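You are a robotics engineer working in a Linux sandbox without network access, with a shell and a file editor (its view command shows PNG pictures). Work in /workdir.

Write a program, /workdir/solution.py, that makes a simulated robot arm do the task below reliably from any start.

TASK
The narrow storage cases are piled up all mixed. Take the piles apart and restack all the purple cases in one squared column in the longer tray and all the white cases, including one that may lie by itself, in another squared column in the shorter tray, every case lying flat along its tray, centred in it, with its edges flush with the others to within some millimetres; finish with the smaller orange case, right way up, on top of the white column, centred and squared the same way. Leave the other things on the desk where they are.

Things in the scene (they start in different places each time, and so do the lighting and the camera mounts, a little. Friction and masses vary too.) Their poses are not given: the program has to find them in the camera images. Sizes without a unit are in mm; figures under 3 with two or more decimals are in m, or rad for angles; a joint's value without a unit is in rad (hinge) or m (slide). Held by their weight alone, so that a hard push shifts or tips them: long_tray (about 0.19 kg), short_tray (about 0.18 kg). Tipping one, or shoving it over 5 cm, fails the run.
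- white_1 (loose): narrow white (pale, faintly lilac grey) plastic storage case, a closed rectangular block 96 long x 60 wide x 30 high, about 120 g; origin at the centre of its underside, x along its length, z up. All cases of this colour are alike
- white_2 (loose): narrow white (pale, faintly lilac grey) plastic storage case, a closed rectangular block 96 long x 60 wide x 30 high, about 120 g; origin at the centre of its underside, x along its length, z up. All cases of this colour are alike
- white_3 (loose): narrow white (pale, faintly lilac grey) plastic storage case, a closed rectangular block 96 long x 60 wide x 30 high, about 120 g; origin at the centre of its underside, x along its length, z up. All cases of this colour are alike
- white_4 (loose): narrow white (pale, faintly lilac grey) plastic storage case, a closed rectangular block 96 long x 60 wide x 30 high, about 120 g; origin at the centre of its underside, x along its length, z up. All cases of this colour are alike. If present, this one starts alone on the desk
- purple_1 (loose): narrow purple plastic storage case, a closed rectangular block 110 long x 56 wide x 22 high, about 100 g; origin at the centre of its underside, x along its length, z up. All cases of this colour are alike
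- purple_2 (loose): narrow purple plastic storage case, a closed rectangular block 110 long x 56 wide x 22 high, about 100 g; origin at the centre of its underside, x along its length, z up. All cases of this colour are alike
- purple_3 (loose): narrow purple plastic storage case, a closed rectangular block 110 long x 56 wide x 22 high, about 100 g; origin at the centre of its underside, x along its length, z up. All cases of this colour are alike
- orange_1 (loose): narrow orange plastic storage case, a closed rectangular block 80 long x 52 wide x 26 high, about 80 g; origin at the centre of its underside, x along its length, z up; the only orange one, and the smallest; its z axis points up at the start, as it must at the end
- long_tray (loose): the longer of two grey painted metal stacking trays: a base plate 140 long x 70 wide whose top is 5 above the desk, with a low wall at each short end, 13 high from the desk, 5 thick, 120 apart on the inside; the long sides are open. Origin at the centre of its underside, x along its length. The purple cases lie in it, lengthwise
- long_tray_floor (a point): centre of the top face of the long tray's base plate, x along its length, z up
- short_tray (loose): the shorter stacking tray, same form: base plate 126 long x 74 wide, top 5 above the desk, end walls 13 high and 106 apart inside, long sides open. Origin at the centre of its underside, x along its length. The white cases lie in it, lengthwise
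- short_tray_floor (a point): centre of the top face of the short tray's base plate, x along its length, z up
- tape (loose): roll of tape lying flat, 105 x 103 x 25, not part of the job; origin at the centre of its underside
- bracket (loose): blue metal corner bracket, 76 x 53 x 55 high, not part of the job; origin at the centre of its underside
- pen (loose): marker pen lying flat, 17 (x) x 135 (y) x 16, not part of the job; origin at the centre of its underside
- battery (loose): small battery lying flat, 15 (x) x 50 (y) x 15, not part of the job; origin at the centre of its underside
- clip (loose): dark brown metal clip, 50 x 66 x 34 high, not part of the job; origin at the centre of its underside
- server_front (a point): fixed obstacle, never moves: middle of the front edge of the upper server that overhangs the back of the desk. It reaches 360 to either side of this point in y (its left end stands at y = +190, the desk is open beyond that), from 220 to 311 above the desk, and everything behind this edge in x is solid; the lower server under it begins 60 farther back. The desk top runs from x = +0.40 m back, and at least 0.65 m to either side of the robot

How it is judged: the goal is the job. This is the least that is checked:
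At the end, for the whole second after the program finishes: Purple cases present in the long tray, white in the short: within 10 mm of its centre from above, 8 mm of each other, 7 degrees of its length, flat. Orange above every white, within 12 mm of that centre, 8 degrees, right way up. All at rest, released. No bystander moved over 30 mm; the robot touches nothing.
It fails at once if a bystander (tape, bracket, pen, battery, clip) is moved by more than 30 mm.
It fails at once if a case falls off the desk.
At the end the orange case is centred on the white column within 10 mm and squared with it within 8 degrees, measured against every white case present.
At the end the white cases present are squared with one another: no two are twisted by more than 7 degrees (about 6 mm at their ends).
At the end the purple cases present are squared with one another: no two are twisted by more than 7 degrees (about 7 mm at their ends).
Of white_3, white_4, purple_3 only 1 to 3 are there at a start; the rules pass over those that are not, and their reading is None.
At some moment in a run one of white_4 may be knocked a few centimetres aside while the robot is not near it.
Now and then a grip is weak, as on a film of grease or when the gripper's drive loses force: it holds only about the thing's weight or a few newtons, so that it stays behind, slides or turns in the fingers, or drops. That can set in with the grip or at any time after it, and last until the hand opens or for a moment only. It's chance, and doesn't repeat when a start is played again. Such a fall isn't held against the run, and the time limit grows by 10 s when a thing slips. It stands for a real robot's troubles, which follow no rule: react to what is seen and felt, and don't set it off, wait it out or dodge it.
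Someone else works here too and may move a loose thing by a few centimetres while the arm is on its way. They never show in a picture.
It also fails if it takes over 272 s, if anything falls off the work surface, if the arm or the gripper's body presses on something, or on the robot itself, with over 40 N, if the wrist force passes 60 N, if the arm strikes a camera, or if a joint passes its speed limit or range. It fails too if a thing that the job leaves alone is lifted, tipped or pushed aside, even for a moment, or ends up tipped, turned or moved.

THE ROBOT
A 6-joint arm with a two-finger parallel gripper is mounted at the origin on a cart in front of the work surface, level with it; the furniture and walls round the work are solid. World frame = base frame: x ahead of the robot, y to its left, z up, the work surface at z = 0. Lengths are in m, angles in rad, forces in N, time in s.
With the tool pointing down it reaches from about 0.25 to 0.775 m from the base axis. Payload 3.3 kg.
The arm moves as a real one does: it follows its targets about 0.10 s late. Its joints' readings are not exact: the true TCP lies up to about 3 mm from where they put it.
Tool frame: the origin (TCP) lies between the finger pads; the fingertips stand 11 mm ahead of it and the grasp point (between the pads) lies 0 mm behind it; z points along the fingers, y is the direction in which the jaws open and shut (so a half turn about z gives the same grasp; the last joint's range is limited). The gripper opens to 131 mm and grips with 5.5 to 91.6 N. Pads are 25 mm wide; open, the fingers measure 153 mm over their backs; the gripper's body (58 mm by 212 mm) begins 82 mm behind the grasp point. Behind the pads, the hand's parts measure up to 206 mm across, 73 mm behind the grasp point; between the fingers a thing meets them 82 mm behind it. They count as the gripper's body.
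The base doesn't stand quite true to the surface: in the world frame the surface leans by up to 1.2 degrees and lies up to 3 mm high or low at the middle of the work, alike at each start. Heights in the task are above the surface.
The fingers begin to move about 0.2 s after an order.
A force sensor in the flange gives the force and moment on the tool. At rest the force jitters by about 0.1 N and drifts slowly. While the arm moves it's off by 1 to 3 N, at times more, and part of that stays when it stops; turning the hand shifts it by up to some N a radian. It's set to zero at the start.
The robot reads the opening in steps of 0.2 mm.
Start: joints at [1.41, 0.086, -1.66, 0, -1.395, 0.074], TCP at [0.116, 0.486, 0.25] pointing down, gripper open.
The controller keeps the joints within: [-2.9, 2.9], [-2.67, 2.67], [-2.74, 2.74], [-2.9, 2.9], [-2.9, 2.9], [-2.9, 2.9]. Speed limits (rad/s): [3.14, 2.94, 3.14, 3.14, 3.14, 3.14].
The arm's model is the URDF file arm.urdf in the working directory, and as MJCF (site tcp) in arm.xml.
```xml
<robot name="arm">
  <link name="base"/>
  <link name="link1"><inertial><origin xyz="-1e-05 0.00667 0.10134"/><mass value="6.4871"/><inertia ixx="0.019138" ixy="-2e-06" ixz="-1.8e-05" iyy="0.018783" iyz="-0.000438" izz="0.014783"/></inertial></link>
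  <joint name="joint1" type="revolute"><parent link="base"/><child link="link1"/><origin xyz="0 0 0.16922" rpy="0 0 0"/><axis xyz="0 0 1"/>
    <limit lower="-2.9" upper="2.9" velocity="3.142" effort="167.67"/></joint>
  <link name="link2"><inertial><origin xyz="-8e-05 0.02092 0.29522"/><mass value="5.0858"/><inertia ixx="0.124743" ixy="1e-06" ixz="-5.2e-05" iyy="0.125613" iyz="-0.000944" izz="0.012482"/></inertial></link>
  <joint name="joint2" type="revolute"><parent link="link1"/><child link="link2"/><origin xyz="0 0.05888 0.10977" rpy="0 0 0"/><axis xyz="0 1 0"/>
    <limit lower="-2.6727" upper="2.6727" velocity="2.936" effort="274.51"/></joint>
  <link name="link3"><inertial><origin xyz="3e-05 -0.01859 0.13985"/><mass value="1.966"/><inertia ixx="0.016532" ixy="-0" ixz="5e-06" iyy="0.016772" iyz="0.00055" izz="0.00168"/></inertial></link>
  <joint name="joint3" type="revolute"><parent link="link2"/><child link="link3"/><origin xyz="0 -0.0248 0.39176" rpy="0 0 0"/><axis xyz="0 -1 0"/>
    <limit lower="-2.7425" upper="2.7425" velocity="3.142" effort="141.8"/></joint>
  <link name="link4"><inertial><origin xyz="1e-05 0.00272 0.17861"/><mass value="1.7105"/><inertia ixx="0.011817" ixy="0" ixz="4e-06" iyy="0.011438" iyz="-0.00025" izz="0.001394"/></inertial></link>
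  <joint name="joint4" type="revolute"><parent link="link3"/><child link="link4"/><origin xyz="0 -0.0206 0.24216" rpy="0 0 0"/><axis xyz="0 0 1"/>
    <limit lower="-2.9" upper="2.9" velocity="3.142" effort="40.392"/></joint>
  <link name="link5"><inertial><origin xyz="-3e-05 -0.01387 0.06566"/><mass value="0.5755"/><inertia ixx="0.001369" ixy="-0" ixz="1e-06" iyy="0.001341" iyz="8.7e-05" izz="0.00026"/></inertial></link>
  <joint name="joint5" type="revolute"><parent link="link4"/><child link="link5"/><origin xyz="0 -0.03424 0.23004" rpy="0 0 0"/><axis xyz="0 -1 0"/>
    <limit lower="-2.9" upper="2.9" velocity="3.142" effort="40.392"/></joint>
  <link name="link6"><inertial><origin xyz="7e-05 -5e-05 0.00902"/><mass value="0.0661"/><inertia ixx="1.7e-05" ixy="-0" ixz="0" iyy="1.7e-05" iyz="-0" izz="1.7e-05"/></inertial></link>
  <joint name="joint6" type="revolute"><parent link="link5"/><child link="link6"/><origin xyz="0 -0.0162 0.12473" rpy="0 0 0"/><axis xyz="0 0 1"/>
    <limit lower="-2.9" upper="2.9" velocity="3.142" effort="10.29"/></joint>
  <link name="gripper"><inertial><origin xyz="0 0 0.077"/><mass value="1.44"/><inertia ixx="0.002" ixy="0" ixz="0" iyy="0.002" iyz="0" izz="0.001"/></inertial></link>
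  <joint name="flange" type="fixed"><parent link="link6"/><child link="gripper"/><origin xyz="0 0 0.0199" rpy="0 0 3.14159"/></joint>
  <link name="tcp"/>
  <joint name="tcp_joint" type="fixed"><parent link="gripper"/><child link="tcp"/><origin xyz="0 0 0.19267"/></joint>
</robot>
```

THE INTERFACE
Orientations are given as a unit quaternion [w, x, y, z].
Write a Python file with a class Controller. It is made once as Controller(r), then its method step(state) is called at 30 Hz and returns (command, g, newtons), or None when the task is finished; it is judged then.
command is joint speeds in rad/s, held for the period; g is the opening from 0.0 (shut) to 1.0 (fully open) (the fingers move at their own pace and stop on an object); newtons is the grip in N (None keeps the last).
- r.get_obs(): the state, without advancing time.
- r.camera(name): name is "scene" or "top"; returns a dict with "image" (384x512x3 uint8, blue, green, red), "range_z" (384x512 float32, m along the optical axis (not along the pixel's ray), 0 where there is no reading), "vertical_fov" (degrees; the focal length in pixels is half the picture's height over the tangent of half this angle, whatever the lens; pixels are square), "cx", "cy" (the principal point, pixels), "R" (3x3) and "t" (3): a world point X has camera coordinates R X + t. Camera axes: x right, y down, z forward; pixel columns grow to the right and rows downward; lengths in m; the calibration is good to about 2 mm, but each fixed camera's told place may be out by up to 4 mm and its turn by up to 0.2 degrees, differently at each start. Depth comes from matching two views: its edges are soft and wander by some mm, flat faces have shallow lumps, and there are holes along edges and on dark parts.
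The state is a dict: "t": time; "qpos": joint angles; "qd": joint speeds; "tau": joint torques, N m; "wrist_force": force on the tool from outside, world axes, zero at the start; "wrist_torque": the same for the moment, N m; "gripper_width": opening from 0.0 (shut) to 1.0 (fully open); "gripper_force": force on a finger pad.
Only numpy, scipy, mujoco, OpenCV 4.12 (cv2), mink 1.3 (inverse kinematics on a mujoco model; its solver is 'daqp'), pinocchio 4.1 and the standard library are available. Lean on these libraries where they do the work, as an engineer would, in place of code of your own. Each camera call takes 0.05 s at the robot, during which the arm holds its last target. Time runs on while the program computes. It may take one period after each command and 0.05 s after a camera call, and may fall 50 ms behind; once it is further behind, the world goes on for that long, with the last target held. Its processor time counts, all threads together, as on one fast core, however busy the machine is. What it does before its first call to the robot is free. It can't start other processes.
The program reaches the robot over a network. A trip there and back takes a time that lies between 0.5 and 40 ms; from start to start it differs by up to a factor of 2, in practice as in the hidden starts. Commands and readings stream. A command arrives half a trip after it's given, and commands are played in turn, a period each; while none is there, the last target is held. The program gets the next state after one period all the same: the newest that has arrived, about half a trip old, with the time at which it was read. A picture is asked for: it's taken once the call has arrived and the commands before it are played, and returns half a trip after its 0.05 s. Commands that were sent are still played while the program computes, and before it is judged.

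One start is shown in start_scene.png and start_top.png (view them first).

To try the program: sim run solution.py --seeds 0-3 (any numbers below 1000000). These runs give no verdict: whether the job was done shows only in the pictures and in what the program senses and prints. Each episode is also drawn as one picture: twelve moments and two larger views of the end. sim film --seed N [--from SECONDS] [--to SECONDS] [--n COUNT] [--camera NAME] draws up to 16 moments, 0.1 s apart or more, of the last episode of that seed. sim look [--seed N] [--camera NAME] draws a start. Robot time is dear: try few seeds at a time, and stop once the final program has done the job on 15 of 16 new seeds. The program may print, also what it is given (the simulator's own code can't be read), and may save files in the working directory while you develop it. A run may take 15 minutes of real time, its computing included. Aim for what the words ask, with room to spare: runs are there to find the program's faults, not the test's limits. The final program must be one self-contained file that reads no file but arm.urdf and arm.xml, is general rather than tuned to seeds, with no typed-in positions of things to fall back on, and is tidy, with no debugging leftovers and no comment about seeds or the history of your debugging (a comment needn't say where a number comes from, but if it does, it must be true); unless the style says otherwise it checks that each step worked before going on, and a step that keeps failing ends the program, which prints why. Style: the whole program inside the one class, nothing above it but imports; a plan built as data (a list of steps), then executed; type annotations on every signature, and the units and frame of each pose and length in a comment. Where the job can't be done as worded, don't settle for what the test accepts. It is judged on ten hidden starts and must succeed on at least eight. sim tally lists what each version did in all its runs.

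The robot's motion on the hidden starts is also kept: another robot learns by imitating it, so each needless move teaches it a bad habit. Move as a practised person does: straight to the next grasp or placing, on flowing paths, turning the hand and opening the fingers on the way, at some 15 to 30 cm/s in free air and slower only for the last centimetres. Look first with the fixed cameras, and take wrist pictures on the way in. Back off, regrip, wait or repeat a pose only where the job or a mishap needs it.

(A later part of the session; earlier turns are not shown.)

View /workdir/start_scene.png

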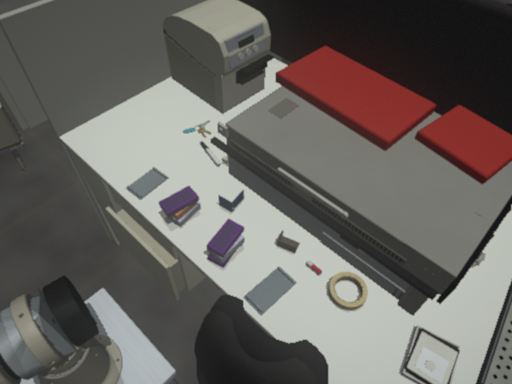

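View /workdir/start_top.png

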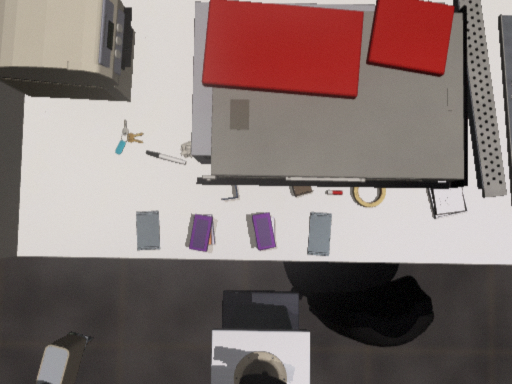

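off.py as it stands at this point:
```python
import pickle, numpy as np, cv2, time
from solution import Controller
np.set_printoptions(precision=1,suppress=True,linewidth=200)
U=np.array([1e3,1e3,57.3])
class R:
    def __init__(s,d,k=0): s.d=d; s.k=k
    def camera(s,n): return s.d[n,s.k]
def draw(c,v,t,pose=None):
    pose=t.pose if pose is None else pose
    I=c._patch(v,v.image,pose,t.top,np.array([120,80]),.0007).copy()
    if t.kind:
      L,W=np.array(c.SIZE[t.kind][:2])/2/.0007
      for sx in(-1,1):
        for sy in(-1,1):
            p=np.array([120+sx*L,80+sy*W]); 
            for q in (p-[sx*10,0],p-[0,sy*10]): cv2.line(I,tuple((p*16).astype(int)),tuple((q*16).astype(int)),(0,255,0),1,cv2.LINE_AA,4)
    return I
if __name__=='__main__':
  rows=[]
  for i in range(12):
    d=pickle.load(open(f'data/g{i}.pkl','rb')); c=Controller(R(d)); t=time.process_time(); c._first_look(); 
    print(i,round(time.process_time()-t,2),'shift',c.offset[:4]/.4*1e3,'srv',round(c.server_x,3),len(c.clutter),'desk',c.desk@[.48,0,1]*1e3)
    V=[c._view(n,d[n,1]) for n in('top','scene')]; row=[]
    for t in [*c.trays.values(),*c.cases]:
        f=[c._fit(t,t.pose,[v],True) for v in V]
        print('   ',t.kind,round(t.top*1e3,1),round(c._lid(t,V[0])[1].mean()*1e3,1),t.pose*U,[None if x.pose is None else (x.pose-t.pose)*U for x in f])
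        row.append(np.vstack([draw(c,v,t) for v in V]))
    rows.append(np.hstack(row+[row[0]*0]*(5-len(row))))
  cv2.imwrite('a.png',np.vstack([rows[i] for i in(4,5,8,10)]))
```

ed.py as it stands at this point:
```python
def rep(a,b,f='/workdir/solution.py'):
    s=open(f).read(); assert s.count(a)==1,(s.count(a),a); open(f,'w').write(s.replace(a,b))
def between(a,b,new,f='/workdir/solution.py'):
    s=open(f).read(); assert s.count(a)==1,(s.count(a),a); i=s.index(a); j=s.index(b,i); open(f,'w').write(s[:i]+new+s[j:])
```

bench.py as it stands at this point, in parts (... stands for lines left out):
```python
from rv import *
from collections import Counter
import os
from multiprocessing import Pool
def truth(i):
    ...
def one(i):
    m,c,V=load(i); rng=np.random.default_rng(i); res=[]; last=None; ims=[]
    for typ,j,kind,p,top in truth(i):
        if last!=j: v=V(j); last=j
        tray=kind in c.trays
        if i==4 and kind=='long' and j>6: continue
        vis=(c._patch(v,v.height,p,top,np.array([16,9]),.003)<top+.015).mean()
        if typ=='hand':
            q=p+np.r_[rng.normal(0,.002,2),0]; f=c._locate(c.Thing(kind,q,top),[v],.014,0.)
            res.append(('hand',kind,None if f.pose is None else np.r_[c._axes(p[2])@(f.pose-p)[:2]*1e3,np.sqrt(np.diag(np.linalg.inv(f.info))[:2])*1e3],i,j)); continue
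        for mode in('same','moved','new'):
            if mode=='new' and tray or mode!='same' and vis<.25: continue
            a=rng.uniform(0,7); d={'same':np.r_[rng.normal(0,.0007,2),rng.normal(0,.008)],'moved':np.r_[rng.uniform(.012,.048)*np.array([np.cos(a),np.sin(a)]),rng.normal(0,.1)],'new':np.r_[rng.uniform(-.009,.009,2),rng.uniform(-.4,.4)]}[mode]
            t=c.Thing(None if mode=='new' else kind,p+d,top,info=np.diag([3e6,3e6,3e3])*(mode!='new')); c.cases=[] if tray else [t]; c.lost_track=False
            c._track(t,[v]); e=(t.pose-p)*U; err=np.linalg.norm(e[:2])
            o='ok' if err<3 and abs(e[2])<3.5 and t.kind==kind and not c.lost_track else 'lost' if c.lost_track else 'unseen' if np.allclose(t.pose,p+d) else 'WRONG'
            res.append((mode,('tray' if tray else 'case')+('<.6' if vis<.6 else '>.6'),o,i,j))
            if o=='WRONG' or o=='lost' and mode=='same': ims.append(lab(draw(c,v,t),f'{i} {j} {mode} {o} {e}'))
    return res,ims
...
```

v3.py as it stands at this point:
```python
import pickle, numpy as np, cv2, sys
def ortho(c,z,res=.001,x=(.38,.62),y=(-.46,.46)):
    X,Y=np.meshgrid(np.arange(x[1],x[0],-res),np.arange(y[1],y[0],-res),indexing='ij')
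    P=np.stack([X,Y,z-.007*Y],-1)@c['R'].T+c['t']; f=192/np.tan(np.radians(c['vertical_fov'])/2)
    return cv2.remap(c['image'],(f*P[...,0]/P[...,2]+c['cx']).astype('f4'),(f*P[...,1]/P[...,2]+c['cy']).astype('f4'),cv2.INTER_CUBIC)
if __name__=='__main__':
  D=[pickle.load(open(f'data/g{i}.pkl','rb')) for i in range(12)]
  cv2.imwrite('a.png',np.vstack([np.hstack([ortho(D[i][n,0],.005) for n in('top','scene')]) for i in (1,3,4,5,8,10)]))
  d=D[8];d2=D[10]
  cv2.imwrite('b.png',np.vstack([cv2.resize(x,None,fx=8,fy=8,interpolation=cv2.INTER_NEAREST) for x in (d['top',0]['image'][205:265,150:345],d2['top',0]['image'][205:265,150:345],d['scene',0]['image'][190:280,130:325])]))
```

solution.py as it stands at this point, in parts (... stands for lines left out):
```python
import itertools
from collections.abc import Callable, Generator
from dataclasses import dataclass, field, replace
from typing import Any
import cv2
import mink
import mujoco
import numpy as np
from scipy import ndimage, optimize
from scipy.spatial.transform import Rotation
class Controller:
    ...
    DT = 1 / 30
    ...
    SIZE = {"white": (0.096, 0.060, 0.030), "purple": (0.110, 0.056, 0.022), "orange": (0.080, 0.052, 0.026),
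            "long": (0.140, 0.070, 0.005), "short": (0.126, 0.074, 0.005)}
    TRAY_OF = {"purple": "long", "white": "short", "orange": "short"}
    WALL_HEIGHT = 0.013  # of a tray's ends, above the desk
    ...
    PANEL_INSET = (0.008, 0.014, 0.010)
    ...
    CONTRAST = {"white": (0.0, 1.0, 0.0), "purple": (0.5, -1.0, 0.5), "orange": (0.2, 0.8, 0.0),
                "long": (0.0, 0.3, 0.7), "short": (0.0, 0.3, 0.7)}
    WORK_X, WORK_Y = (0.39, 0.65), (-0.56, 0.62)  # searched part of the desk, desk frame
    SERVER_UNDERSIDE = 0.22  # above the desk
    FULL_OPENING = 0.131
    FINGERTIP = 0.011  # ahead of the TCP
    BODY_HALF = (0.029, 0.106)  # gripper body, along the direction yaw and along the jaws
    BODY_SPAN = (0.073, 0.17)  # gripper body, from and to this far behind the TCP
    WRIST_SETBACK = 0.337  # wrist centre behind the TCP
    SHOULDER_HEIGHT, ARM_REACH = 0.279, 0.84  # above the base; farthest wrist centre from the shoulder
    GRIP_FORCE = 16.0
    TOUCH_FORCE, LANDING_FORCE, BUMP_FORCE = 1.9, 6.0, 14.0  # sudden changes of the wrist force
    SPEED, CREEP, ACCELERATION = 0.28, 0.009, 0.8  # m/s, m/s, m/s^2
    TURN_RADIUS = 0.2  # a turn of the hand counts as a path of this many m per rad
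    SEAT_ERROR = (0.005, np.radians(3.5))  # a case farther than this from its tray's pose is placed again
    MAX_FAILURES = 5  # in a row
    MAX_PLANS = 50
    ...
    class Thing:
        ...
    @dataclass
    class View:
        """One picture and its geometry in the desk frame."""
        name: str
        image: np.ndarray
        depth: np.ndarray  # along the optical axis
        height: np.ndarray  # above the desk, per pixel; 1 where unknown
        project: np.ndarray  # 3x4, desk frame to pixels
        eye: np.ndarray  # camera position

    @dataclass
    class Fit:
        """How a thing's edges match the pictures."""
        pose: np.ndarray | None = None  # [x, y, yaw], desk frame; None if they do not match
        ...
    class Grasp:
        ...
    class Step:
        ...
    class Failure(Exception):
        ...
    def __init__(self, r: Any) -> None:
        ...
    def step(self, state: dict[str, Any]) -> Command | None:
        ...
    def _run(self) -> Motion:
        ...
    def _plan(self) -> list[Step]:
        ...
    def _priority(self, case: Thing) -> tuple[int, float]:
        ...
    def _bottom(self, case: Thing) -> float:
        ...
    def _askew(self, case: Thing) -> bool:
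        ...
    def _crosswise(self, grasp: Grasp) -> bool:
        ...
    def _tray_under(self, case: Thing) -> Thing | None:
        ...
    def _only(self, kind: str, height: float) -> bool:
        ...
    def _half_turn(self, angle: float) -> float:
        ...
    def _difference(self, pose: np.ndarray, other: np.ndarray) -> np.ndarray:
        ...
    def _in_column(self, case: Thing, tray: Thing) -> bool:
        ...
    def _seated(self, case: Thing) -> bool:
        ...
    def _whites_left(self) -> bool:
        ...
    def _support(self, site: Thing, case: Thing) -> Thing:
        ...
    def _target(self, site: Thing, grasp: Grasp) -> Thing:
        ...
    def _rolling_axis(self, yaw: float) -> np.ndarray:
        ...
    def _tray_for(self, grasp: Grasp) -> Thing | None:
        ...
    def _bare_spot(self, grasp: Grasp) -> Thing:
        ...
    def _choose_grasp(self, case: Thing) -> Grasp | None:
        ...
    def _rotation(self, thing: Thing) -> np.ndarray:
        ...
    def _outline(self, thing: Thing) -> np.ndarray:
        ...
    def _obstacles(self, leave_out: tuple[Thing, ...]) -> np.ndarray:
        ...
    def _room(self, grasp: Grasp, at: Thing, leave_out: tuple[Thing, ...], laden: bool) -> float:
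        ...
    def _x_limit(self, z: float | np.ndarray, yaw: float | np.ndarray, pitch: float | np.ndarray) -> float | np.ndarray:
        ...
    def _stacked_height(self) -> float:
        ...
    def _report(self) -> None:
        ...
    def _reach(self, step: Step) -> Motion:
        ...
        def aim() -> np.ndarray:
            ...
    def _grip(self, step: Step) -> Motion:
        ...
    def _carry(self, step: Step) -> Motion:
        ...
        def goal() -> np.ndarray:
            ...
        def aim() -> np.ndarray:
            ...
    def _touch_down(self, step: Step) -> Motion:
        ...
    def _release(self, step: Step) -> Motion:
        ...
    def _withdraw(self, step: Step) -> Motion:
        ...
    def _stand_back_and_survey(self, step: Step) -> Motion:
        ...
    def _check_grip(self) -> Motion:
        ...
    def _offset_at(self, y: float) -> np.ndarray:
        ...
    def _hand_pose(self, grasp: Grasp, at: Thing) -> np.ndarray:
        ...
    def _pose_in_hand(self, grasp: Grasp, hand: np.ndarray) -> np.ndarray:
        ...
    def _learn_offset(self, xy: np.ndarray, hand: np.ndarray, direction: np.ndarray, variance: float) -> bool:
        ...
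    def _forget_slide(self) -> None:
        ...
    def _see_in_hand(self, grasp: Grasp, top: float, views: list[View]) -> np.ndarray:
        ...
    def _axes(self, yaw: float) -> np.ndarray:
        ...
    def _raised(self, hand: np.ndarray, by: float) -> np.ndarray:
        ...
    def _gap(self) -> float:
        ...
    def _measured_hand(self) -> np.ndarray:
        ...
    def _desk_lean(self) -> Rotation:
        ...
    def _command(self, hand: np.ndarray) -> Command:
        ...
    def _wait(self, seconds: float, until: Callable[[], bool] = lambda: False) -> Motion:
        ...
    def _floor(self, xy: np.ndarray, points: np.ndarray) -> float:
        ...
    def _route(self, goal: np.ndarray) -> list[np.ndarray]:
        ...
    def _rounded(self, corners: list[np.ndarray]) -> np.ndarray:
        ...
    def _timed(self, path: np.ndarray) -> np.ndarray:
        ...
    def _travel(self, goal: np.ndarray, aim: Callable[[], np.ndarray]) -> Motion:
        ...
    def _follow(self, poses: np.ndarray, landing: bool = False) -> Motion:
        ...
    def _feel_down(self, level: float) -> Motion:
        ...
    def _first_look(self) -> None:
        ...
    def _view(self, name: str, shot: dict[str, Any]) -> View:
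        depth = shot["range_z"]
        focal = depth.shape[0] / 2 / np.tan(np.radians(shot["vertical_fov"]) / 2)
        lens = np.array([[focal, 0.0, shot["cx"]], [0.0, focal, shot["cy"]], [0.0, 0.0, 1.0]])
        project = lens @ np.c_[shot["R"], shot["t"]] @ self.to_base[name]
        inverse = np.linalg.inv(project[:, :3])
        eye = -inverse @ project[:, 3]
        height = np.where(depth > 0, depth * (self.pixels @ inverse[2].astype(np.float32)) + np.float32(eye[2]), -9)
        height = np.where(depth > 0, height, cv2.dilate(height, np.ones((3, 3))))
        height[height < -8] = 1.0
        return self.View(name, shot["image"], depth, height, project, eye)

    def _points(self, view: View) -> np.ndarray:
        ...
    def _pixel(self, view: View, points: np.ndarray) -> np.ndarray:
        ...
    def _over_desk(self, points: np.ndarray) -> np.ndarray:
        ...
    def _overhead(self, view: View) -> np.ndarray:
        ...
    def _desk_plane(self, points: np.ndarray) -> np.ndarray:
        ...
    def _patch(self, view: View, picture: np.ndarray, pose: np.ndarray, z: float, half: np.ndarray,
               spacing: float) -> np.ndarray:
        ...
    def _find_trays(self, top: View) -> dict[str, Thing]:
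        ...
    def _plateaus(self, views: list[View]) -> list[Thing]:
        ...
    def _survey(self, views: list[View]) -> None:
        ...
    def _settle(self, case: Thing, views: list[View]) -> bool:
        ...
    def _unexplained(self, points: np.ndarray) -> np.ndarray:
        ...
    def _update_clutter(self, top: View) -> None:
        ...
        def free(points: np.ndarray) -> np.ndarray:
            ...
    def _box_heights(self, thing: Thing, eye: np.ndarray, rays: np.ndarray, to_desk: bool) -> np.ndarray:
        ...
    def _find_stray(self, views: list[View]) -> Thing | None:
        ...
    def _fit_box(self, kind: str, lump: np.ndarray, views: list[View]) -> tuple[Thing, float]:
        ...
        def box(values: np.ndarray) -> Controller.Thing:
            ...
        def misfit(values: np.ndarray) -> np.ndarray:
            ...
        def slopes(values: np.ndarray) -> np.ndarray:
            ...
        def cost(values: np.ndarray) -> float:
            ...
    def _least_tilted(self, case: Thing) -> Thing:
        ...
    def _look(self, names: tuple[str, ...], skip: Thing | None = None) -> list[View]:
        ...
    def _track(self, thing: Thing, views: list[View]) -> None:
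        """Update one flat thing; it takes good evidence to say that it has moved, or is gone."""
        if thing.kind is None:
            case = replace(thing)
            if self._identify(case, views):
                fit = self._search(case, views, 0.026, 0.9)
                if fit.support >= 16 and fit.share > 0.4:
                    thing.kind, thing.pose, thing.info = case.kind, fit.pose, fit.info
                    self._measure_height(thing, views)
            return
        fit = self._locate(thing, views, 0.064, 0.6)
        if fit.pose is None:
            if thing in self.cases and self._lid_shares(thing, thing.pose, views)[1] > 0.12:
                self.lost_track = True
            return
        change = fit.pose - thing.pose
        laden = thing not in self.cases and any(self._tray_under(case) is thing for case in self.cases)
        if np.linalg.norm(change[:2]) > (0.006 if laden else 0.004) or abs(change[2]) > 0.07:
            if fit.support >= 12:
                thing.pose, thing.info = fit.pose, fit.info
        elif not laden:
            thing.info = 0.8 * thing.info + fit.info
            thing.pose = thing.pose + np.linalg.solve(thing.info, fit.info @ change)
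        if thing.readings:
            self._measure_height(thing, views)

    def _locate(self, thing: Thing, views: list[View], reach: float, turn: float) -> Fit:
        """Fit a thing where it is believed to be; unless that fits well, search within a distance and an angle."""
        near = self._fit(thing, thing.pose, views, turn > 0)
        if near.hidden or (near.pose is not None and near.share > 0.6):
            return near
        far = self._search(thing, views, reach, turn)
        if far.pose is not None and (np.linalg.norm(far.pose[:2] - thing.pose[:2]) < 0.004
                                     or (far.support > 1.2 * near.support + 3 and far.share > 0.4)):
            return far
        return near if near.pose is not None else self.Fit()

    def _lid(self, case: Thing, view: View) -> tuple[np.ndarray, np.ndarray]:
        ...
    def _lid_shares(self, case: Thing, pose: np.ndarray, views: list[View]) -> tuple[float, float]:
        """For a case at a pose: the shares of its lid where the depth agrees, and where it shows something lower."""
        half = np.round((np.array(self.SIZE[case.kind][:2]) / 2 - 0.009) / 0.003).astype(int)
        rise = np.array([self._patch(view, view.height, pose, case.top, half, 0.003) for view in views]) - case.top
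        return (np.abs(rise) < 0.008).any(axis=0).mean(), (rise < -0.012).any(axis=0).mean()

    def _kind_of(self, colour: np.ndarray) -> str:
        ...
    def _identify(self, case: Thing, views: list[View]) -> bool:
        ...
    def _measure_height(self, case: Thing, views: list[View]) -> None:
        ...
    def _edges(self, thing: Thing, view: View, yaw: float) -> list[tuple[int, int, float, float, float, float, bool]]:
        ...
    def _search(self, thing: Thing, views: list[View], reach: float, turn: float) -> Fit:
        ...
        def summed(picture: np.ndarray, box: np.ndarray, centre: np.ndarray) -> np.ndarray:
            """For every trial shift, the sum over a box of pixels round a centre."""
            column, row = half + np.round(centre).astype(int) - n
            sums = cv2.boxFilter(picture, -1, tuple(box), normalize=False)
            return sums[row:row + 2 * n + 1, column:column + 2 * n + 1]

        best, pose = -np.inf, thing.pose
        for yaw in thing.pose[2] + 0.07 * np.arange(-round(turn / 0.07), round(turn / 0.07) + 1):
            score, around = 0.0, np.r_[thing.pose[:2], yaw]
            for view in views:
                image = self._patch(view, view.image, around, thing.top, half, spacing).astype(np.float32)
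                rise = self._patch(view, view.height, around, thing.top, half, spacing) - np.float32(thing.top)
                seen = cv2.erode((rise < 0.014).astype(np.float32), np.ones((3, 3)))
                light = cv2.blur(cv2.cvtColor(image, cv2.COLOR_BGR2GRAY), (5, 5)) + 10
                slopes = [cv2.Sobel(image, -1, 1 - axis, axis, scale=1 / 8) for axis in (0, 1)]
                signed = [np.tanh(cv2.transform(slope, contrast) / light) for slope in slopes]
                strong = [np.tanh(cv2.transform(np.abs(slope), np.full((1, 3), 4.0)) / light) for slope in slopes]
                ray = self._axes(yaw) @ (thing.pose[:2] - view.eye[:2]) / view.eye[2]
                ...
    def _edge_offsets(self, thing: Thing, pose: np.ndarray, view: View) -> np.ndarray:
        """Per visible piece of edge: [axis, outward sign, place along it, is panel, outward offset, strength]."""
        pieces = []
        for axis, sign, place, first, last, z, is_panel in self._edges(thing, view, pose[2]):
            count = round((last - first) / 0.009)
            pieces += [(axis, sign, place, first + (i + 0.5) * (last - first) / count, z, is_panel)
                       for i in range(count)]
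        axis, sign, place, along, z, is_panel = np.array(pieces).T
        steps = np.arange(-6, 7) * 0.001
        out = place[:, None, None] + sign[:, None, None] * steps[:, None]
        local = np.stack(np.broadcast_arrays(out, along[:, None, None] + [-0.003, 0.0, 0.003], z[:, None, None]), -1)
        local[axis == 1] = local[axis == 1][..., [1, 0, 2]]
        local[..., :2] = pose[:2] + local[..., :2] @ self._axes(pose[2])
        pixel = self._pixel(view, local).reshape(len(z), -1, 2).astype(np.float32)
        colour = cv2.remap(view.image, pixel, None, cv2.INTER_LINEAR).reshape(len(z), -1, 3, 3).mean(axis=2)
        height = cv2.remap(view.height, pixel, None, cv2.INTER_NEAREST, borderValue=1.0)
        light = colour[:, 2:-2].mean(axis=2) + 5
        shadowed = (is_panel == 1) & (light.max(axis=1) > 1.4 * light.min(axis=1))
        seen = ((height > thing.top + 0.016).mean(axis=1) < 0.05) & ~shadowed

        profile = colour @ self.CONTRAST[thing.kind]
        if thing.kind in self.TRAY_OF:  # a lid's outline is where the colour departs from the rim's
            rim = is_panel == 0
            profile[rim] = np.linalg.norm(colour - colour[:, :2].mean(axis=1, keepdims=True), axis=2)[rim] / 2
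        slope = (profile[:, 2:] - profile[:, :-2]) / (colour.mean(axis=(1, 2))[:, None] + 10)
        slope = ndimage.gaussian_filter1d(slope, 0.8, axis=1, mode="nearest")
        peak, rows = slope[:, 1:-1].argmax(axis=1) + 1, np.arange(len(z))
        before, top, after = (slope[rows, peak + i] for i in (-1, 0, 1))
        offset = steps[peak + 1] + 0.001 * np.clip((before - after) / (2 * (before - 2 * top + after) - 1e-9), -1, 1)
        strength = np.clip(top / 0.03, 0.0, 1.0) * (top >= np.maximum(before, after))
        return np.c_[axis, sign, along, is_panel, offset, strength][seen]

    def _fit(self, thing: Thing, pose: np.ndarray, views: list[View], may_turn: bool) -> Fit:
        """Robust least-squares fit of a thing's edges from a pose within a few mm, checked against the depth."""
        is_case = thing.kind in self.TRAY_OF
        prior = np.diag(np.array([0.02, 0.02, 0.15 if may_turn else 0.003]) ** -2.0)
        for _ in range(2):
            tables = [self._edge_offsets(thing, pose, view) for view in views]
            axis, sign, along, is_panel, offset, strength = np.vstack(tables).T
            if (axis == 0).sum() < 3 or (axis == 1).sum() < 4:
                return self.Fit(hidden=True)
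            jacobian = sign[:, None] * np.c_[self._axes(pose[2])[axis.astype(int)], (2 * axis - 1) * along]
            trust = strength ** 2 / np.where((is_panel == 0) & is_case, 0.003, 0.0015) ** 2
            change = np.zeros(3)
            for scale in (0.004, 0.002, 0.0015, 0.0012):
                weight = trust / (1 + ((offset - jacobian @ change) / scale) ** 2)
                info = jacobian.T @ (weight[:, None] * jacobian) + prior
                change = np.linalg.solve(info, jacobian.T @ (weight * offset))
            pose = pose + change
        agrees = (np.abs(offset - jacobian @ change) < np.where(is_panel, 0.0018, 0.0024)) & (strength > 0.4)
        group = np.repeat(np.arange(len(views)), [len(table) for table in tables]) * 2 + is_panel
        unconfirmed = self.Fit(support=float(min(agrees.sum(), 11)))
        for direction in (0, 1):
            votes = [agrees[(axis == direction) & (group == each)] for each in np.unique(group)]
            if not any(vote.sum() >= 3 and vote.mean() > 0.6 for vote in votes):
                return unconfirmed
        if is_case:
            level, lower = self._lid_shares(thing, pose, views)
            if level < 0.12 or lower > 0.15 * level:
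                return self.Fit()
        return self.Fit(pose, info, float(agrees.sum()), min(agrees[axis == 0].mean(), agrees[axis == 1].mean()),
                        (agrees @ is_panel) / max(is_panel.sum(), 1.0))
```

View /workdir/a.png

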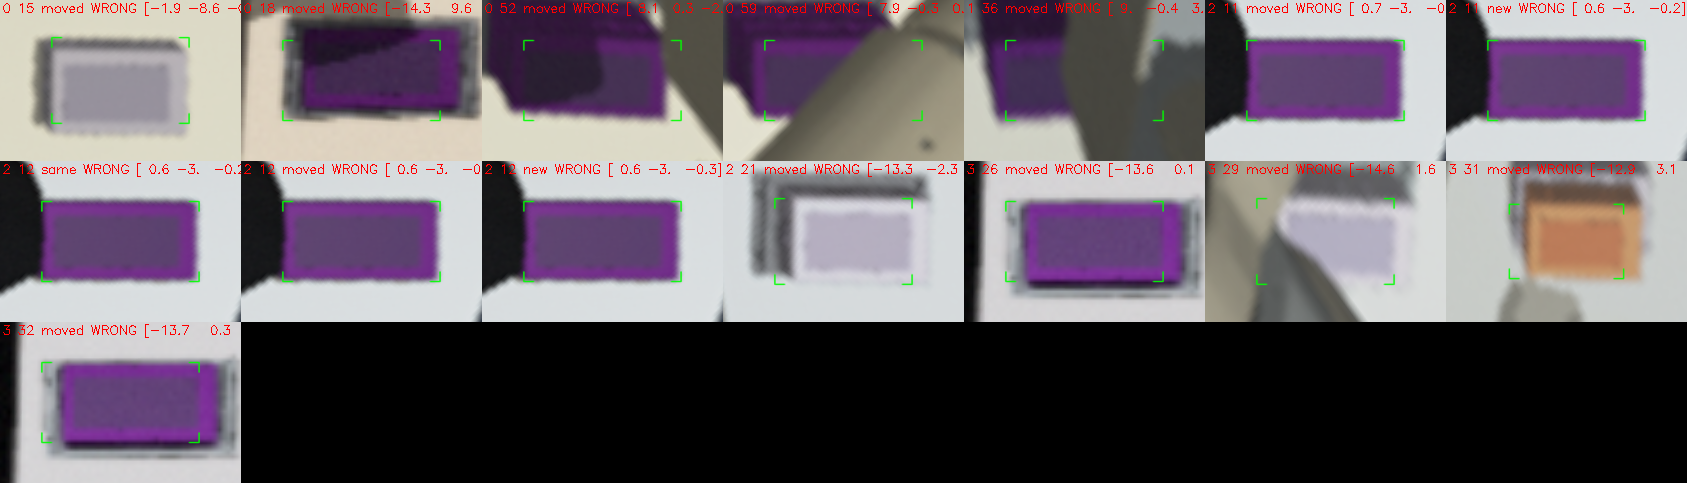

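```bash
cd /workdir; python - <<'E'
from off import *
d=pickle.load(open('data/g3.pkl','rb')); c=Controller(R(d)); c._first_look()
V=[c._view(n,d[n,0]) for n in('top','scene')]
for t in c._plateaus(V):
    f=c._search(t,V,.016,.3); print(t.kind,t.pose*U,t.top,f)
    if t.top>.1:
        p=np.array([.478,.3772,.206]); print(c._fit(t,p,V,True),c._lid_shares(t,p,V))
        for v in V: print(c._edge_offsets(t,p,v)*[1,1,1e3,1,1e3,1])
        cv2.imwrite('b.png',cv2.resize(np.hstack([draw(c,v,t,p) for v in V]),None,fx=3,fy=3))
E
```

View /workdir/b.png

```text
white [477.3 374.6  11.9] 0.108 Controller.Fit(pose=None, info=None, support=0.0, share=0.0, panel_share=0.0, hidden=False)
Controller.Fit(pose=None, info=None, support=0.0, share=0.0, panel_share=0.0, hidden=False) (np.float64(1.0), np.float64(0.14320987654320988))
[[  0.   -1.  -22.5   0.   -1.4   1. ]
 [  0.   -1.  -13.5   0.   -1.7   1. ]
 [  0.   -1.   -4.5   0.   -0.6   1. ]
 [  0.   -1.    4.5   0.   -1.2   1. ]
 [  0.   -1.   13.5   0.   -2.    1. ]
 [  0.   -1.   22.5   0.   -4.2   1. ]
 [  0.   -1.  -12.7   1.   -1.4   0.8]
 [  0.   -1.   -4.2   1.   -1.5   0.8]
 [  0.   -1.    4.2   1.   -1.5   1. ]
 [  0.   -1.   12.7   1.   -1.3   0.9]
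 [  0.    1.  -22.5   0.   -0.6   1. ]
 [  0.    1.  -13.5   0.    0.2   1. ]
 [  0.    1.   -4.5   0.   -0.2   1. ]
 [  0.    1.    4.5   0.   -0.6   1. ]
 [  0.    1.   13.5   0.   -0.2   1. ]
 [  0.    1.   22.5   0.   -1.1   1. ]
 [  0.    1.  -12.7   1.    0.5   1. ]
 [  0.    1.   -4.2   1.    0.7   1. ]
 [  0.    1.    4.2   1.    1.4   0.9]
 [  0.    1.   12.7   1.    1.6   0.9]
 [  1.   -1.  -40.5   0.    0.4   1. ]
 [  1.   -1.  -31.5   0.   -0.4   1. ]
 [  1.   -1.  -22.5   0.    0.1   1. ]
 [  1.   -1.  -13.5   0.    0.1   1. ]
 [  1.   -1.   -4.5   0.   -0.3   1. ]
 [  1.   -1.    4.5   0.    0.7   1. ]
 [  1.   -1.   13.5   0.   -0.    1. ]
 [  1.   -1.   22.5   0.    0.6   1. ]
 [  1.   -1.   31.5   0.    0.3   1. ]
 [  1.   -1.   40.5   0.    0.4   1. ]
 [  1.   -1.  -32.8   1.    1.1   1. ]
 [  1.   -1.  -24.2   1.    1.7   1. ]
 [  1.   -1.  -15.7   1.    1.1   1. ]
 [  1.   -1.   -7.2   1.    1.9   1. ]
 [  1.   -1.    1.3   1.    1.    1. ]
 [  1.   -1.    9.8   1.    2.3   1. ]
 [  1.   -1.   18.3   1.    1.3   1. ]
 [  1.   -1.   26.8   1.    2.5   1. ]
 [  1.    1.  -40.5   0.   -3.1   0.3]
 [  1.    1.  -31.5   0.   -2.9   1. ]
 [  1.    1.  -22.5   0.   -2.4   0.9]
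 [  1.    1.  -13.5   0.   -3.3   1. ]
 [  1.    1.   -4.5   0.   -2.7   1. ]
 [  1.    1.    4.5   0.   -3.6   0.6]
 [  1.    1.   13.5   0.   -3.    1. ]
 [  1.    1.   22.5   0.   -3.6   0.4]
 [  1.    1.   31.5   0.   -3.4   1. ]
 [  1.    1.   40.5   0.   -3.2   0.7]
 [  1.    1.  -32.8   1.    0.9   1. ]
 [  1.    1.  -24.2   1.   -0.2   1. ]
 [  1.    1.  -15.7   1.    0.4   1. ]
 [  1.    1.   -7.2   1.    0.6   1. ]
 [  1.    1.    1.3   1.    0.6   1. ]
 [  1.    1.    9.8   1.   -0.7   1. ]
 [  1.    1.   18.3   1.   -0.7   1. ]
 [  1.    1.   26.8   1.   -0.9   1. ]]
[[  0.   -1.  -22.5   0.    2.2   1. ]
 [  0.   -1.  -13.5   0.    2.6   1. ]
 [  0.   -1.   -4.5   0.    2.1   1. ]
 [  0.   -1.    4.5   0.    2.1   1. ]
 [  0.   -1.   13.5   0.    2.1   1. ]
 [  0.   -1.  -12.7   1.    1.    1. ]
 [  0.   -1.   -4.2   1.    1.9   1. ]
 [  0.   -1.    4.2   1.    1.6   1. ]
 [  0.   -1.   12.7   1.    1.    1. ]
 [  0.    1.  -22.5   0.    1.2   0.6]
 [  0.    1.  -13.5   0.    0.9   0.2]
 [  0.    1.   -4.5   0.    0.9   0.3]
 [  0.    1.    4.5   0.    1.8   0.4]
 [  0.    1.   13.5   0.    2.7   0.4]
 [  0.    1.   -4.2   1.   -0.9   1. ]
 [  0.    1.    4.2   1.   -0.6   1. ]
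 [  0.    1.   12.7   1.   -1.1   1. ]
 [  1.   -1.  -40.5   0.   -0.5   1. ]
 [  1.   -1.  -31.5   0.   -0.7   1. ]
 [  1.   -1.  -22.5   0.   -0.8   1. ]
 [  1.   -1.  -13.5   0.   -0.8   1. ]
 [  1.   -1.   -4.5   0.   -0.6   1. ]
 [  1.   -1.    4.5   0.   -0.6   1. ]
 [  1.   -1.   13.5   0.   -0.4   1. ]
 [  1.   -1.   22.5   0.   -0.4   1. ]
 [  1.   -1.   31.5   0.   -0.7   1. ]
 [  1.   -1.   40.5   0.   -2.2   1. ]
 [  1.   -1.  -32.8   1.   -1.8   1. ]
 [  1.   -1.  -24.2   1.   -2.4   1. ]
 [  1.   -1.  -15.7   1.   -2.7   1. ]
 [  1.   -1.   -7.2   1.   -2.6   1. ]
 [  1.   -1.    1.3   1.   -1.6   1. ]
 [  1.   -1.    9.8   1.   -0.1   1. ]
 [  1.   -1.   18.3   1.   -0.5   1. ]
 [  1.   -1.   26.8   1.   -0.5   1. ]
 [  1.    1.  -40.5   0.   -3.7   0.2]
 [  1.    1.  -31.5   0.   -3.8   0.4]
 [  1.    1.  -22.5   0.    2.8   0.4]
 [  1.    1.  -13.5   0.    4.5   0.6]
 [  1.    1.   -4.5   0.    4.9   0. ]
 [  1.    1.    4.5   0.    5.    0. ]
 [  1.    1.   13.5   0.    5.    0. ]
 [  1.    1.   22.5   0.   -4.3   0.5]
 [  1.    1.   31.5   0.   -3.4   0.4]
 [  1.    1.  -32.8   1.    2.1   1. ]
 [  1.    1.  -24.2   1.    1.5   1. ]
 [  1.    1.  -15.7   1.    2.    1. ]
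 [  1.    1.   -7.2   1.    2.1   1. ]
 [  1.    1.    1.3   1.    2.3   1. ]
 [  1.    1.    9.8   1.    2.9   1. ]
 [  1.    1.   18.3   1.    2.9   1. ]
 [  1.    1.   26.8   1.    2.8   1. ]]
purple [ 478.3 -371.3   -8.7] 0.074 Controller.Fit(pose=array([ 0.5, -0.4, -0.2]), info=array([[ 7289224.8,  1945161.9,    -6786. ],
       [ 1945161.9, 16808545.1,   -44319.6],
       [   -6786. ,   -44319.6,    11360.9]]), support=109.0, share=np.float64(0.8690476190476191), panel_share=np.float64(1.0), hidden=False)
white [ 467.1 -192.2    1.2] 0.03 Controller.Fit(pose=array([ 0.5, -0.2, -0.1]), info=array([[4384896.6,  350933.7,   -2690.3],
       [ 350933.7, 8547985.9,  -23198.6],
       [  -2690.3,  -23198.6,    4485.8]]), support=61.0, share=np.float64(0.525), panel_share=np.float64(0.5), hidden=False)
```

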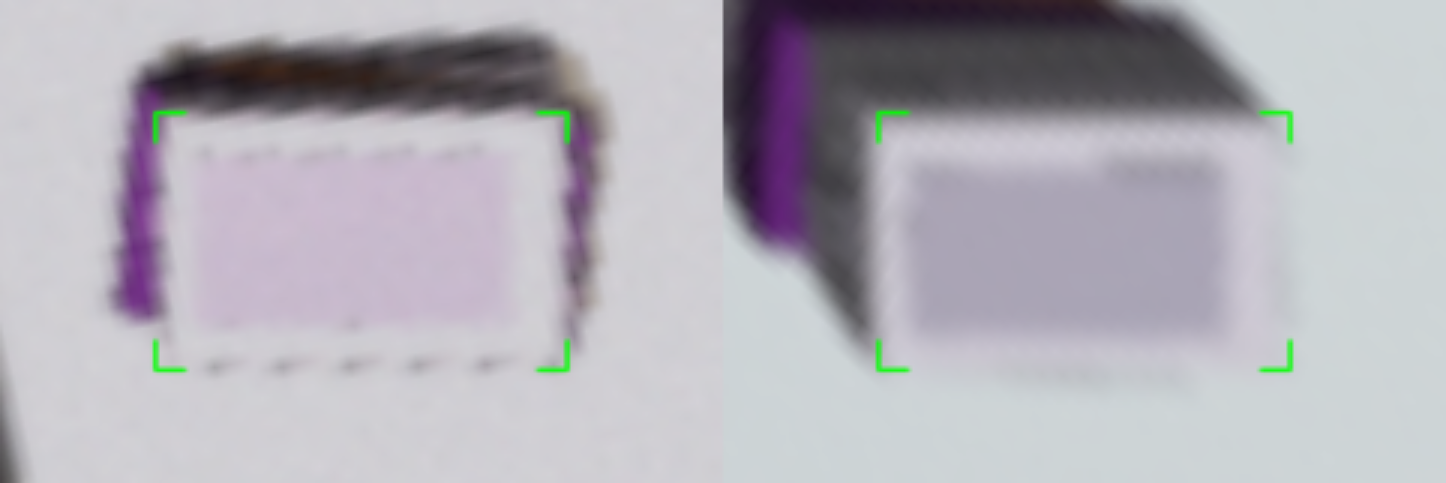

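```bash
cd /workdir; python - <<'E'
from ed import *
rep("/ 2 - 0.009) / 0.003)","/ 2 - 0.012) / 0.003)")
rep("(rise < -0.012).any(axis=0).mean()","(rise < -0.015).all(axis=0).mean()")
rep("if level < 0.12 or lower > 0.15 * level:","if level < 0.1 or lower > 0.3 * level:")
rep("views)[1] > 0.12:","views)[1] > 0.2:")
rep("seen = ((height > thing.top + 0.016).mean(axis=1) < 0.05) & ~shadowed","seen = (height > thing.top + 0.016).mean(axis=1) < 0.05")
rep("* (top >= np.maximum(before, after))\n","* (top >= np.maximum(before, after)) * ~shadowed\n")
rep("np.c_[axis, sign, along, is_panel, offset, strength][seen]","np.c_[axis, sign, along, is_panel, offset, strength, shadowed][seen]")
rep("outward offset, strength].","outward offset, strength, shadowed].")
rep("offset, strength = np.vstack(tables).T","offset, strength, shadowed = np.vstack(tables).T")
rep("agrees[(axis == direction) & (group == each)]","agrees[(axis == direction) & (group == each) & (shadowed == 0)]")
rep("near.share > 0.6)","near.share > 0.65)")
rep("(agrees @ is_panel) / max(is_panel.sum(), 1.0))","(agrees @ is_panel + 1) / (is_panel @ (1 - shadowed) + 1))")
rep("fit.support >= 16 and fit.share > 0.4","fit.support >= 16 and fit.share > 0.35")
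rep("+ 3 and far.share > 0.4)","+ 3 and far.share > 0.35)")
rep("            if o=='WRONG' or o=='lost' and mode=='same'","            if o=='WRONG' or o=='lost' and mode=='same' or o!='ok' and vis>.6 and v.name=='scene'",'/workdir/bench.py')
E
python - <<'E'
from off import *
for i in range(12):
    d=pickle.load(open(f'data/g{i}.pkl','rb')); c=Controller(R(d)); c._first_look()
    V=[c._view(n,d[n,1]) for n in('top','scene')]
    print(i,c.total_height*1e3,len(c.clutter),[(t.kind,round(t.top*1e3),int(f.support),round(f.share,2),round(f.panel_share,2)) for t in c._plateaus(V) for f in [c._search(t,V,.016,.3)]])
E
python bench.py 0 1 2 3 4
```

View /workdir/a.png

```text
0 212.0 172 [('white', 108, 106, np.float64(0.95), np.float64(0.96)), ('purple', 74, 109, np.float64(0.81), np.float64(1.0)), ('white', 30, 111, np.float64(0.99), np.float64(1.0))]
1 159.99999999999997 167 [('purple', 78, 94, np.float64(0.83), np.float64(1.0)), ('white', 52, 108, np.float64(0.9), np.float64(1.0)), ('white', 30, 85, np.float64(0.75), np.float64(0.86))]
2 151.99999999999997 140 [('purple', 78, 110, np.float64(0.81), np.float64(1.0))]
3 212.0 138 [('white', 108, 90, np.float64(0.82), np.float64(1.0)), ('purple', 74, 108, np.float64(0.87), np.float64(1.0)), ('white', 30, 62, np.float64(0.55), np.float64(0.53))]
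4 212.0 121 [('white', 108, 85, np.float64(0.74), np.float64(0.94)), ('purple', 74, 107, np.float64(0.88), np.float64(1.0)), ('white', 30, 62, np.float64(0.52), np.float64(0.63))]
5 212.0 153 [('white', 108, 83, np.float64(0.74), np.float64(0.88)), ('purple', 74, 110, np.float64(0.91), np.float64(1.0)), ('white', 30, 81, np.float64(0.67), np.float64(0.98))]
6 151.99999999999997 158 [('purple', 78, 106, np.float64(0.75), np.float64(1.0)), ('purple', 74, 102, np.float64(0.93), np.float64(1.0))]
7 159.99999999999997 159 [('purple', 78, 107, np.float64(0.84), np.float64(1.0)), ('white', 52, 105, np.float64(0.9), np.float64(0.98)), ('white', 30, 93, np.float64(0.78), np.float64(1.0))]
8 212.0 132 [('white', 108, 86, np.float64(0.74), np.float64(0.53)), ('purple', 74, 116, np.float64(0.92), np.float64(1.0)), ('white', 30, 77, np.float64(0.62), np.float64(0.57))]
9 212.0 122 [('white', 108, 102, np.float64(0.93), np.float64(0.98)), ('purple', 74, 104, np.float64(0.99), np.float64(1.0)), ('white', 30, 100, np.float64(0.82), np.float64(1.0))]
10 212.0 134 [('white', 108, 102, np.float64(0.85), np.float64(0.98)), ('purple', 74, 104, np.float64(0.81), np.float64(1.0)), ('white', 30, 100, np.float64(0.85), np.float64(0.88))]
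11 212.0 237 [('white', 108, 89, np.float64(0.78), np.float64(0.96)), ('purple', 74, 106, np.float64(0.78), np.float64(1.0)), ('white', 30, 93, np.float64(0.78), np.float64(0.94))]
('moved', 'case<.6') {'ok': 25, 'unseen': 17, 'WRONG': 2, 'lost': 6}
('moved', 'case>.6') {'ok': 559, 'WRONG': 7, 'unseen': 10, 'lost': 23}
('moved', 'tray<.6') {'ok': 4}
('moved', 'tray>.6') {'ok': 50, 'unseen': 5}
('new', 'case<.6') {'unseen': 31, 'ok': 19}
('new', 'case>.6') {'ok': 565, 'unseen': 32, 'WRONG': 2}
('same', 'case<.6') {'ok': 139}
('same', 'case>.6') {'ok': 598, 'WRONG': 1}
('same', 'tray<.6') {'ok': 270}
('same', 'tray>.6') {'ok': 55}
white 15 of 15 mean [0.5 0.3 0.7 0.6] std [1.7 0.8] big [(0, 6, array([4.6, 3.2, 0.7, 0.5])), (0, 59, array([ 4.7, -0.5,  0.7,  0.5]))]
purple 13 of 13 mean [-0.2  1.   0.8  0.5] std [0.6 4. ] big [(2, 6, array([-2.1,  0.6,  0.7,  0.5])), (4, 7, array([ 0.1, 14.8,  0.7,  0.5]))]
orange 4 of 5 mean [0.4 0.1 0.8 0.6] std [0.4 0.4] big []
```

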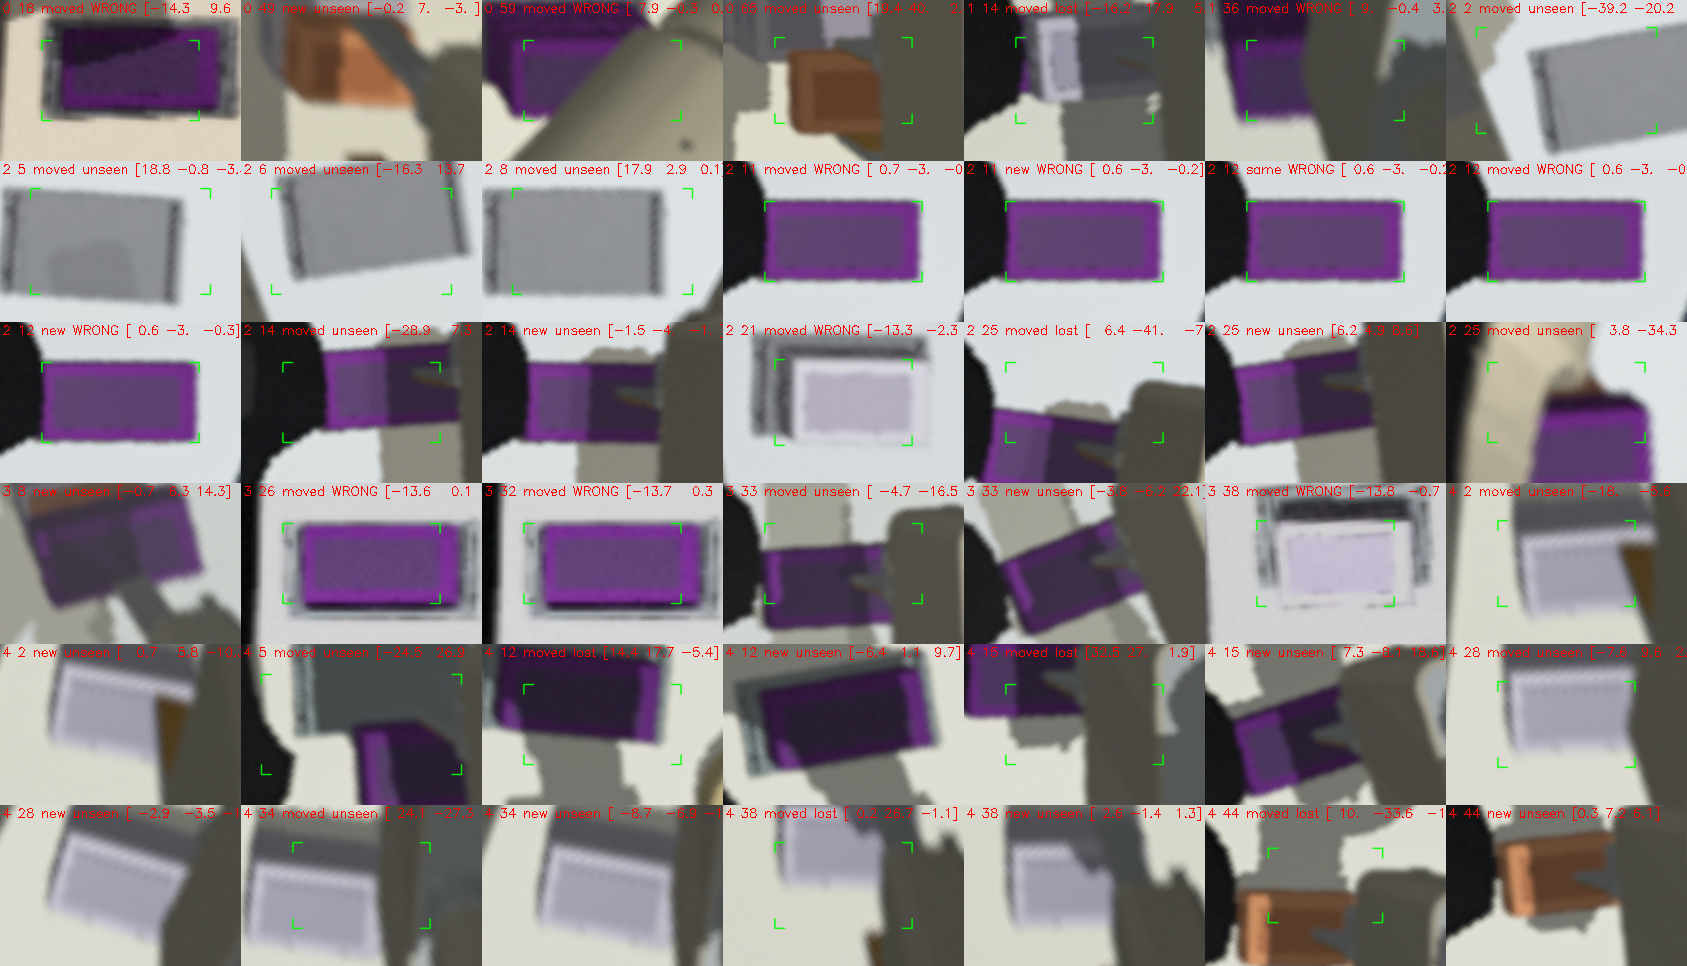

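```bash
cd /workdir; python - <<'E'
from ed import *
rep("        project: np.ndarray  # 3x4","        cover: np.ndarray  # height, less the blur that spreads from tall things\n        project: np.ndarray  # 3x4")
rep('''        return self.View(name, shot["image"], depth, height, project, eye)''','''        cover = height - 0.25 * np.clip(cv2.dilate(height, np.ones((7, 7))) - 0.15, 0.0, 0.3)
        return self.View(name, shot["image"], depth, height, cover, project, eye)''')
rep("                seen = cv2.erode((rise < 0.014).astype(np.float32), np.ones((3, 3)))\n","                cover = self._patch(view, view.cover, around, thing.top, half, spacing)\n                seen = cv2.erode((cover < thing.top + 0.014).astype(np.float32), np.ones((3, 3)))\n")
between("                light = cv2.blur(cv2.cvtColor","                ray = self._axes(yaw) @ (thing.pose",'''                logs = cv2.log(image + 8)
                slopes = [cv2.Sobel(logs, -1, 1 - axis, axis, scale=1 / 8) for axis in (0, 1)]
                signed = [np.tanh(cv2.transform(slope, contrast)) for slope in slopes]
                strong = [np.tanh(cv2.transform(np.abs(slope), np.full((1, 3), 4.0))) for slope in slopes]
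''')
between("        height = cv2.remap(view.height, pixel","        slope = ndimage.gaussian_filter1d",'''        cover = cv2.remap(view.cover, pixel, None, cv2.INTER_NEAREST, borderValue=1.0)
        seen = (cover > thing.top + 0.016).mean(axis=1) < 0.05
        profile = np.log(colour + 8) @ self.CONTRAST[thing.kind]
        shadowed = (is_panel == 1) & (np.ptp(profile[:, 2:-2], axis=1) > (0.7 if thing.kind == "purple" else 0.33))
        if thing.kind in self.TRAY_OF:  # a lid's outline is where the colour departs from the rim's
            departure = np.linalg.norm(colour - colour[:, :2].mean(axis=1, keepdims=True), axis=2)
            profile = np.where(is_panel[:, None], profile, departure / (2 * colour.mean(axis=(1, 2))[:, None] + 20))
        slope = profile[:, 2:] - profile[:, :-2]
''')
between("        if far.pose is not None and (np.linalg","        return near if near.pose",'''        better = far.support > 1.2 * near.support + 3 or (near.pose is not None and far.share > near.share + 0.2)
        if far.pose is not None and (np.linalg.norm(far.pose[:2] - thing.pose[:2]) < 0.004
                                     or (better and far.share > 0.35)):
            return far
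''')
E
python bench.py 0 1 2 3 4; python - <<'E'
from bench import *
for i,j,k in((2,8,'long'),(2,5,'short'),(2,5,'long'),(4,28,'white'),(4,34,'white'),(4,44,'orange')):
    m,c,V=load(i); v=V(j)
    for typ,jj,kind,p,top in truth(i):
        if jj==j and kind==k and (k!='white' or p[1]>.3):
            t=c.Thing(kind,p,top); f=c._fit(t,p,[v],True); g=c._search(t,[v],.03,.3); print(i,j,k,f.pose is not None,f.support,f.share,None if g.pose is None else (g.pose-p)*U); e=c._edge_offsets(t,p,v); print((e[e[:,0]==0]*[1,1,1e3,1,1e3,1,1]).T[1:])
d=pickle.load(open('data/g2.pkl','rb')); c=Controller(R(d)); c._first_look(); v=c._view('top',d['top',1])
cv2.imwrite('b.png',cv2.resize(np.clip(v.height[200:270,340:420]*2000,0,255),None,fx=8,fy=8,interpolation=0))
E
```

View /workdir/b.png

```text
('moved', 'case<.6') {'ok': 26, 'unseen': 16, 'lost': 5, 'WRONG': 3}
('moved', 'case>.6') {'ok': 564, 'WRONG': 7, 'unseen': 8, 'lost': 20}
('moved', 'tray<.6') {'ok': 4}
('moved', 'tray>.6') {'unseen': 20, 'ok': 35}
('new', 'case<.6') {'unseen': 25, 'ok': 25}
('new', 'case>.6') {'ok': 568, 'unseen': 28, 'WRONG': 3}
('same', 'case<.6') {'ok': 137, 'WRONG': 2}
('same', 'case>.6') {'ok': 598, 'WRONG': 1}
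('same', 'tray<.6') {'ok': 268, 'WRONG': 2}
('same', 'tray>.6') {'ok': 55}
white 15 of 15 mean [0.6 0.4 0.7 0.6] std [1.8 0.8] big [(0, 6, array([5. , 3.2, 0.7, 0.5])), (0, 59, array([ 4.8, -0.4,  0.7,  0.5]))]
purple 13 of 13 mean [-0.2  0.1  0.8  0.6] std [0.6 1. ] big [(2, 6, array([-2.2,  0.5,  0.7,  0.5])), (4, 7, array([-0.1,  2.9,  0.8,  1.2]))]
orange 5 of 5 mean [0.6 0.1 0.8 0.6] std [0.4 0.4] big []
2 5 short False 11.0 0.0 None
[[ -1.   -1.   -1.   -1.   -1.   -1.   -1.   -1.    1.    1.    1.    1.    1.    1.    1.    1. ]
 [-29.7 -21.2 -12.7  -4.2   4.2  12.7  21.2  29.7 -29.7 -21.2 -12.7  -4.2   4.2  12.7  21.2  29.7]
 [  0.    0.    0.    0.    0.    0.    0.    0.    0.    0.    0.    0.    0.    0.    0.    0. ]
 [  0.4  -0.5  -0.7  -0.2   0.2   0.6  -0.2  -0.5  -5.   -5.   -5.   -5.   -5.   -5.   -5.   -5. ]
 [  1.    1.    1.    1.    1.    1.    1.    1.    0.    0.    0.    0.    0.    0.    0.    0. ]
 [  0.    0.    0.    0.    0.    0.    0.    0.    0.    0.    0.    0.    0.    0.    0.    0. ]]
4 28 white True 28.0 0.6333333333333333 [ 1.  -0.4 -0. ]
[[ -1.   -1.   -1.   -1.   -1.   -1.   -1.   -1.   -1.   -1. ]
 [-22.5 -13.5  -4.5   4.5  13.5  22.5 -12.7  -4.2   4.2  12.7]
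 [  0.    0.    0.    0.    0.    0.    1.    1.    1.    1. ]
 [ -1.7  -1.8  -1.4  -1.8  -2.6   3.8  -0.7  -0.2  -1.   -1.1]
 [  1.    1.    1.    1.    1.    1.    1.    1.    1.    1. ]
 [  0.    0.    0.    0.    0.    0.    0.    0.    0.    0. ]]
4 34 white True 31.0 0.65625 [ 0.9 -0.1  0.4]
[[ -1.   -1.   -1.   -1.   -1.   -1.   -1.   -1.   -1.   -1.    1. ]
 [-22.5 -13.5  -4.5   4.5  13.5  22.5 -12.7  -4.2   4.2  12.7  12.7]
 [  0.    0.    0.    0.    0.    0.    1.    1.    1.    1.    1. ]
 [ -1.7  -1.8  -1.4  -1.9  -2.5   3.9  -0.8  -0.5  -1.1  -1.2   0.4]
 [  1.    1.    1.    1.    1.    1.    1.    1.    1.    1.    1. ]
 [  0.    0.    0.    0.    0.    0.    0.    0.    0.    0.    0. ]]
4 44 orange True 22.0 0.5714285714285714 [ 0.9  0.4 -0.4]
[[-1.  -1.  -1.  -1.  -1.  -1. ]
 [ 0.   9.2 18.4 -8.7  0.   8.7]
 [ 0.   0.   0.   1.   1.   1. ]
 [-0.6 -0.9 -1.4 -3.  -3.  -0.8]
 [ 1.   1.   1.   0.   0.   1. ]
 [ 0.   0.   0.   0.   0.   0. ]]
[ WARN:0@0.889] global loadsave.cpp:1063 imwrite_ Unsupported depth image for selected encoder is fallbacked to CV_8U.
```

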